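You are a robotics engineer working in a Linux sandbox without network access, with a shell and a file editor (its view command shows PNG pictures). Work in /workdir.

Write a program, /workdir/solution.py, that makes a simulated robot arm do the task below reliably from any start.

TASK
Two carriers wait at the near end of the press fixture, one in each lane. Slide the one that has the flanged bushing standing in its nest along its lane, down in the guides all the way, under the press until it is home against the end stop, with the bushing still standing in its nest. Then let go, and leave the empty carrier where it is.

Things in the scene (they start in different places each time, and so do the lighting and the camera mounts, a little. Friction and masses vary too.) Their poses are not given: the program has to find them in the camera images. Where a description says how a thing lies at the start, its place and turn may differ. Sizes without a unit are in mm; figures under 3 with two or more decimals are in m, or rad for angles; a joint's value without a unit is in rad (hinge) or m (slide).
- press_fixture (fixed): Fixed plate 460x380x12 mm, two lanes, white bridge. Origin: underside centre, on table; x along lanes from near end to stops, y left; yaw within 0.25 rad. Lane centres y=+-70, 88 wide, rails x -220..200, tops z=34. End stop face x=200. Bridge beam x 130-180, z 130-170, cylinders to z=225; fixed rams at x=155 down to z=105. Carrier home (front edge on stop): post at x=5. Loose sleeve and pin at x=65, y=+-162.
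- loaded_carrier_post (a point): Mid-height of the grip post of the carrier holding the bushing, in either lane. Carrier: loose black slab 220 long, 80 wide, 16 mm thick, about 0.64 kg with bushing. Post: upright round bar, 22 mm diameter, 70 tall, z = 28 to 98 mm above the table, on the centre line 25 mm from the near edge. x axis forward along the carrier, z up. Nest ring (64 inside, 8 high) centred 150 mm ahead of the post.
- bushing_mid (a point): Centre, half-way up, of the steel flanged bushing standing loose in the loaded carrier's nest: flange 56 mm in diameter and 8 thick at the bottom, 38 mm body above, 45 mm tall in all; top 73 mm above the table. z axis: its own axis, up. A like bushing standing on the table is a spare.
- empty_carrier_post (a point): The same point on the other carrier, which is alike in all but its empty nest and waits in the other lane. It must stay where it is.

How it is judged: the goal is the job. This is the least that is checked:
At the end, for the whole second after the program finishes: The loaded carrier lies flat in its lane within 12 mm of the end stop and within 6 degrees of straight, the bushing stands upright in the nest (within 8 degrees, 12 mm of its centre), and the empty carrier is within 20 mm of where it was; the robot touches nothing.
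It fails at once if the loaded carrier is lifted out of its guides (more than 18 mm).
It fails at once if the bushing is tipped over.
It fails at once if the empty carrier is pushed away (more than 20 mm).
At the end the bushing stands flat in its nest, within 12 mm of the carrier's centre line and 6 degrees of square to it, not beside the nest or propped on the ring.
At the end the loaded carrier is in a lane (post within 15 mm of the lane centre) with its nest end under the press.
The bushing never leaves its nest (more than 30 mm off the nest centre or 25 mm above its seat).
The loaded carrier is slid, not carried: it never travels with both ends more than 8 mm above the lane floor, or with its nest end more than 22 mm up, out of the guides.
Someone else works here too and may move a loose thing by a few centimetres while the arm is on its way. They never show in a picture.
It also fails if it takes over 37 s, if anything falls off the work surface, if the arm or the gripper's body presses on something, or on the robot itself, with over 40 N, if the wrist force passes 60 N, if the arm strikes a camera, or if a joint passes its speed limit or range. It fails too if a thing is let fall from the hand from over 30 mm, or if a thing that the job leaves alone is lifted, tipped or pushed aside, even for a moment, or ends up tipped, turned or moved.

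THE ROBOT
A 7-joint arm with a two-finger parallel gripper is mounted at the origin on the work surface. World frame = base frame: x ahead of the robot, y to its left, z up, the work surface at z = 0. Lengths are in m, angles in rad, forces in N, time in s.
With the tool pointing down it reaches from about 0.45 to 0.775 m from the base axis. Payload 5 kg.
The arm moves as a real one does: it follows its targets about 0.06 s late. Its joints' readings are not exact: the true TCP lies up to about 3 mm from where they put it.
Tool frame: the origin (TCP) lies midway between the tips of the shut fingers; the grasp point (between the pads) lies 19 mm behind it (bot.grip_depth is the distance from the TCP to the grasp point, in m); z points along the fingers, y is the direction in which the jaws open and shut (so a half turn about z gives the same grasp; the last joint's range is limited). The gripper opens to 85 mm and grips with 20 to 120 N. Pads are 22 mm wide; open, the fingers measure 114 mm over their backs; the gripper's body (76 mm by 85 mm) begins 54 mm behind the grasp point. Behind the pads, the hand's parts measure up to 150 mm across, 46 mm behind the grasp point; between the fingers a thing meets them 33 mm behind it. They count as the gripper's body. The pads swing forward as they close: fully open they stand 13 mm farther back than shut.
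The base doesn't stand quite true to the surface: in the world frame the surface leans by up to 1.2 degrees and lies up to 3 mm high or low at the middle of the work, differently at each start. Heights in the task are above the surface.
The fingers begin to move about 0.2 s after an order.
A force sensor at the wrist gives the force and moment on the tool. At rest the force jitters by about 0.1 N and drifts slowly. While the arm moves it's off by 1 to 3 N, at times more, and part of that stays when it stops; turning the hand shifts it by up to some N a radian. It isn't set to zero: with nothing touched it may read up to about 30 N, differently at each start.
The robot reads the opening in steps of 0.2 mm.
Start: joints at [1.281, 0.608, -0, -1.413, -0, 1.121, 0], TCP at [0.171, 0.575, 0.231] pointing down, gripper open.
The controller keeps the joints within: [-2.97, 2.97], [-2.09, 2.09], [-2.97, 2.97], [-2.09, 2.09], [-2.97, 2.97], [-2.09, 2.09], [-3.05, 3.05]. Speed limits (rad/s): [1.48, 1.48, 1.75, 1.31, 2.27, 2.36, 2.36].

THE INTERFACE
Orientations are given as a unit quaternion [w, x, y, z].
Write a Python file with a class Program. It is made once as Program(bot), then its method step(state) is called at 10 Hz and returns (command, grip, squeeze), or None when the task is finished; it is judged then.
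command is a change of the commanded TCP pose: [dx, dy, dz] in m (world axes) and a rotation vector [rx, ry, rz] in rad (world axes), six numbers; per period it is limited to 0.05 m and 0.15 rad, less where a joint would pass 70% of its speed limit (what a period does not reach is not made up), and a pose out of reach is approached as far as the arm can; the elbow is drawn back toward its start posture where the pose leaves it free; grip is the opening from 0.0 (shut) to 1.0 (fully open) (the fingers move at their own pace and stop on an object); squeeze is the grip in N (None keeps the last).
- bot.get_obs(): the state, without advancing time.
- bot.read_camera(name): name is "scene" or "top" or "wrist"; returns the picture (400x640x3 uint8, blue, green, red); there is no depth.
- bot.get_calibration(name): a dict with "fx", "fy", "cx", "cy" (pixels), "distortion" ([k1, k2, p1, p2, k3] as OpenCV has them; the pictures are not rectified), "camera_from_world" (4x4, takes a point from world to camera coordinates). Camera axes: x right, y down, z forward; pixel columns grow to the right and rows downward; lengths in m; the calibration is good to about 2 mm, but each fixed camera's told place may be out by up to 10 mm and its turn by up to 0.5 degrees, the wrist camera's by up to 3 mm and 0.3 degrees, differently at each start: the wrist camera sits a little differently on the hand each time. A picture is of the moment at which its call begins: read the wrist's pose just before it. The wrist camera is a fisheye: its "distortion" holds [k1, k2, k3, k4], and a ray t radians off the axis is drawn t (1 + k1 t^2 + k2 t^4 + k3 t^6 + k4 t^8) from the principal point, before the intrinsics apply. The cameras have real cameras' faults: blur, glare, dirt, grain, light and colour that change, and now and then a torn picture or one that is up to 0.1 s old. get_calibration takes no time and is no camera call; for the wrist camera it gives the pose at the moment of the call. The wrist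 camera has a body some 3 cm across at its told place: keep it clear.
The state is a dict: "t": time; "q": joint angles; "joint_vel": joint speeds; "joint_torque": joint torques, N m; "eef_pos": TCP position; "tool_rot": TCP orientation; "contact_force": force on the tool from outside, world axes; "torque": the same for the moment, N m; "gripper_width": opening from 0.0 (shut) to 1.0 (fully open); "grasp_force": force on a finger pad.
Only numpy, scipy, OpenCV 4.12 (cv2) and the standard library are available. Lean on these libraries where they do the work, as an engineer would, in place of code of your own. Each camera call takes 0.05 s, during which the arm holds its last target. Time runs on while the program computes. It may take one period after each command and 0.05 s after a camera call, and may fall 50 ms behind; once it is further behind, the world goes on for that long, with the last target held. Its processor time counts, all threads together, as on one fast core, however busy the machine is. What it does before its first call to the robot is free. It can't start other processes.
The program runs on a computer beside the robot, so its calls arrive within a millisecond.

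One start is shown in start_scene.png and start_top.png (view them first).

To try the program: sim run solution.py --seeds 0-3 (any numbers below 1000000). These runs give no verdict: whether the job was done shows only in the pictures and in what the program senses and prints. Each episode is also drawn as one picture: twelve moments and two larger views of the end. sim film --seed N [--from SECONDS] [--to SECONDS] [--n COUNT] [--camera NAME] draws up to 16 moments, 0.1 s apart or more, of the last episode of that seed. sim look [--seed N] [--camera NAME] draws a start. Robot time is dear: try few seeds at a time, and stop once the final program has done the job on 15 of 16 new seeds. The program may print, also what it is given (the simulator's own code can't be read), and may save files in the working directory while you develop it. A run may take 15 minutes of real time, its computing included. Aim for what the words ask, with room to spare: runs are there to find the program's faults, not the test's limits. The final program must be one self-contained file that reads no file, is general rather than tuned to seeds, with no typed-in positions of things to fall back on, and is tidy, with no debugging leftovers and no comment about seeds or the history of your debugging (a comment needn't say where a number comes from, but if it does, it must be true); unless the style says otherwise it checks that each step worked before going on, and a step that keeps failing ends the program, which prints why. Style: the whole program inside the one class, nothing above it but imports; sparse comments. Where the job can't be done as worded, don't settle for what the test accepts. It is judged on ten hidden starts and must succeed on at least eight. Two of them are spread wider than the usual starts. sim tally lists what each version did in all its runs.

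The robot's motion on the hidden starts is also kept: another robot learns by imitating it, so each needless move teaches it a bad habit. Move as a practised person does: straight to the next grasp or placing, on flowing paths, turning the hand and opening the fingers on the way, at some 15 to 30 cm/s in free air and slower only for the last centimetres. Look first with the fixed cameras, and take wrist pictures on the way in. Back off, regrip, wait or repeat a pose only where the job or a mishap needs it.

View /workdir/start_scene.png

View /workdir/start_top.png

```bash
cd /workdir; ls -la; sim --help; sim run --help; sim look --help; sim film --help; nproc; python3 -c "import cv2,scipy,numpy;print(cv2.__version__,scipy.__version__,numpy.__version__)"
```

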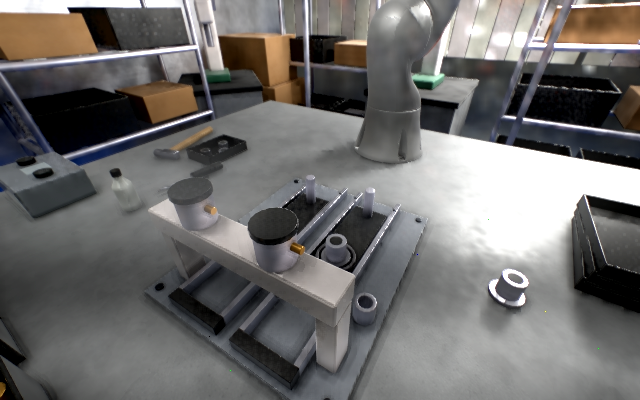

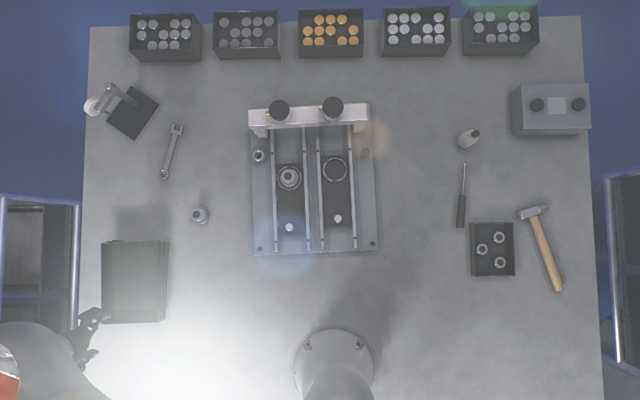

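```text
total 564
drwxr-xr-x  3 agent agent   4096 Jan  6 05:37 .
drwxr-xr-x 23 root  root    4096 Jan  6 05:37 ..
drwxr-xr-x  2 agent agent   4096 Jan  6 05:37 pics
-rw-r--r--  1 agent agent 311166 Jan  1  1970 start_scene.png
-rw-r--r--  1 agent agent 250618 Jan  1  1970 start_top.png
usage: sim [-h] {run,look,film,tally} ...

positional arguments:
  {run,look,film,tally}

options:
  -h, --help            show this help message and exit
usage: sim run [-h] [--seeds SEEDS] [--film] program

positional arguments:
  program

options:
  -h, --help     show this help message and exit
  --seeds SEEDS
  --film
usage: sim look [-h] [--seed SEED] [--camera CAMERA]

options:
  -h, --help       show this help message and exit
  --seed SEED
  --camera CAMERA
usage: sim film [-h] [--seed SEED] [--from START] [--to STOP] [--n N]
                [--camera CAMERA]

options:
  -h, --help       show this help message and exit
  --seed SEED
  --from START
  --to STOP
  --n N
  --camera CAMERA
4
4.12.0 1.16.1 2.3.5
```

```bash
cd /workdir; mkdir -p data; cat > probe.py <<'E'
import numpy as np, cv2, pickle, os, time
class Program:
    def __init__(s,bot):
        s.bot=bot
    def step(s,st):
        b=s.bot
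        d={'st':st}
        for n in ['top','scene','wrist']:
            d[n+'_cal']=b.get_calibration(n)
            d[n]=[b.read_camera(n) for _ in range(2)]
        k=len([f for f in os.listdir('data') if f.startswith('p')])
        pickle.dump(d,open('data/p%d.pkl'%k,'wb'))
        if k==0:
            print(st, b.grip_depth, dir(b))
            for n in ['top','scene','wrist']: print(d[n+'_cal'])
        return None
E
sim run probe.py --seeds 0; ls data pics; for s in 1 2 3; do sim look --seed $s; done; ls pics
```

```text
seed 0: ran (1.6 s)
  peaks (forces smoothed over 0.04 s; joint_speed as a share of its limit): {'wrist_N': 0.02, 'joint_speed': 0.0}
  printed:
    {'t': 0.0, 'q': array([ 1.28099086e+00,  6.07795130e-01,  1.75317869e-05, -1.41319615e+00,
            1.43469534e-08,  1.12057600e+00,  1.72503965e-05]), 'joint_vel': array([-1.06800864e-03, -3.37590506e-04, -1.18077870e-03,  9.20868467e-05,
            7.45882645e-04,  2.19452972e-03,  2.59320376e-04]), 'joint_torque': array([-2.84286268e-01, -5.84754688e+01, -6.06862207e-01,  2.38015008e+01,
           -6.60432643e-01,  3.48366187e-02,  5.67886096e-02]), 'eef_pos': array([0.17144918, 0.57497987, 0.2313254 ]), 'tool_rot': array([-1.16007627e-05,  8.01800646e-01,  5.97591603e-01,  7.17710955e-06]), 'contact_force': array([  4.71735047,   8.85653074, -14.8212786 ]), 'torque': array([ 0.22196518, -0.28260681, -0.10076512]), 'grasp_force': 0.0, 'gripper_width': 1.0000585480093676} 0.0187 ['PlanningError', '__class__', '__delattr__', '__dict__', '__dir__', '__doc__', '__eq__', '__format__', '__ge__', '__getattribute__', '__getstate__', '__gt__', '__hash__', '__init__', '__init_subclass__', '__le__', '__lt__', '__module__', '__ne__', '__new__', '__reduce__', '__reduce_ex__', '__repr__', '__setattr__', '__sizeof__', '__str__', '__subclasshook__', '__weakref__', 'get_calibration', 'get_obs', 'grip_depth', 'read_camera']
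    {'fx': 391.81, 'fy': 391.29, 'cx': 319.48, 'cy': 198.18, 'distortion': array([-0.05131,  0.06301, -0.00028,  0.00131, -0.0217 ]), 'camera_from_world': array([[-0.01019453, -0.99990466, -0.00931338,  0.01439217],
           [-0.99634492,  0.01094731, -0.08471696,  0.51404006],
           [ 0.08481084,  0.00841569, -0.99636153,  1.1683567 ],
           [ 0.        ,  0.        ,  0.        ,  1.        ]])}
    {'fx': 274.59259259259255, 'fy': 274.59259259259255, 'cx': 319.5, 'cy': 199.5, 'distortion': array([-0.0091,  0.0116,  0.    ,  0.    ,  0.    ]), 'camera_from_world': array([[-0.60648883,  0.79482903,  0.02044768,  0.28125139],
           [ 0.49380201,  0.39669929, -0.77381474, -0.20306343],
           [-0.623162  , -0.45921289, -0.63308186,  0.96360962],
           [ 0.        ,  0.        ,  0.        ,  1.        ]])}
    {'fx': 247.42800000000003, 'fy': 247.496, 'cx': 318.264, 'cy': 201.052, 'distortion': array([-2.369e-02,  2.620e-03, -2.030e-03,  9.000e-05]), 'camera_from_world': array([[ 9.58320538e-01, -2.85695113e-01, -2.20124318e-04,
            -5.49577590e-03],
           [-2.71112835e-01, -9.09648990e-01,  3.14700725e-01,
             5.29000116e-01],
           [-9.01086951e-02, -3.01524490e-01, -9.49190921e-01,
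             5.69146741e-01],
           [ 0.00000000e+00,  0.00000000e+00,  0.00000000e+00,
             1.00000000e+00]])}
1 run
data:
p0.pkl

pics:
picture: /workdir/pics/look_1.png
picture: /workdir/pics/look_2.png
picture: /workdir/pics/look_3.png
look_1.png
look_2.png
look_3.png
```

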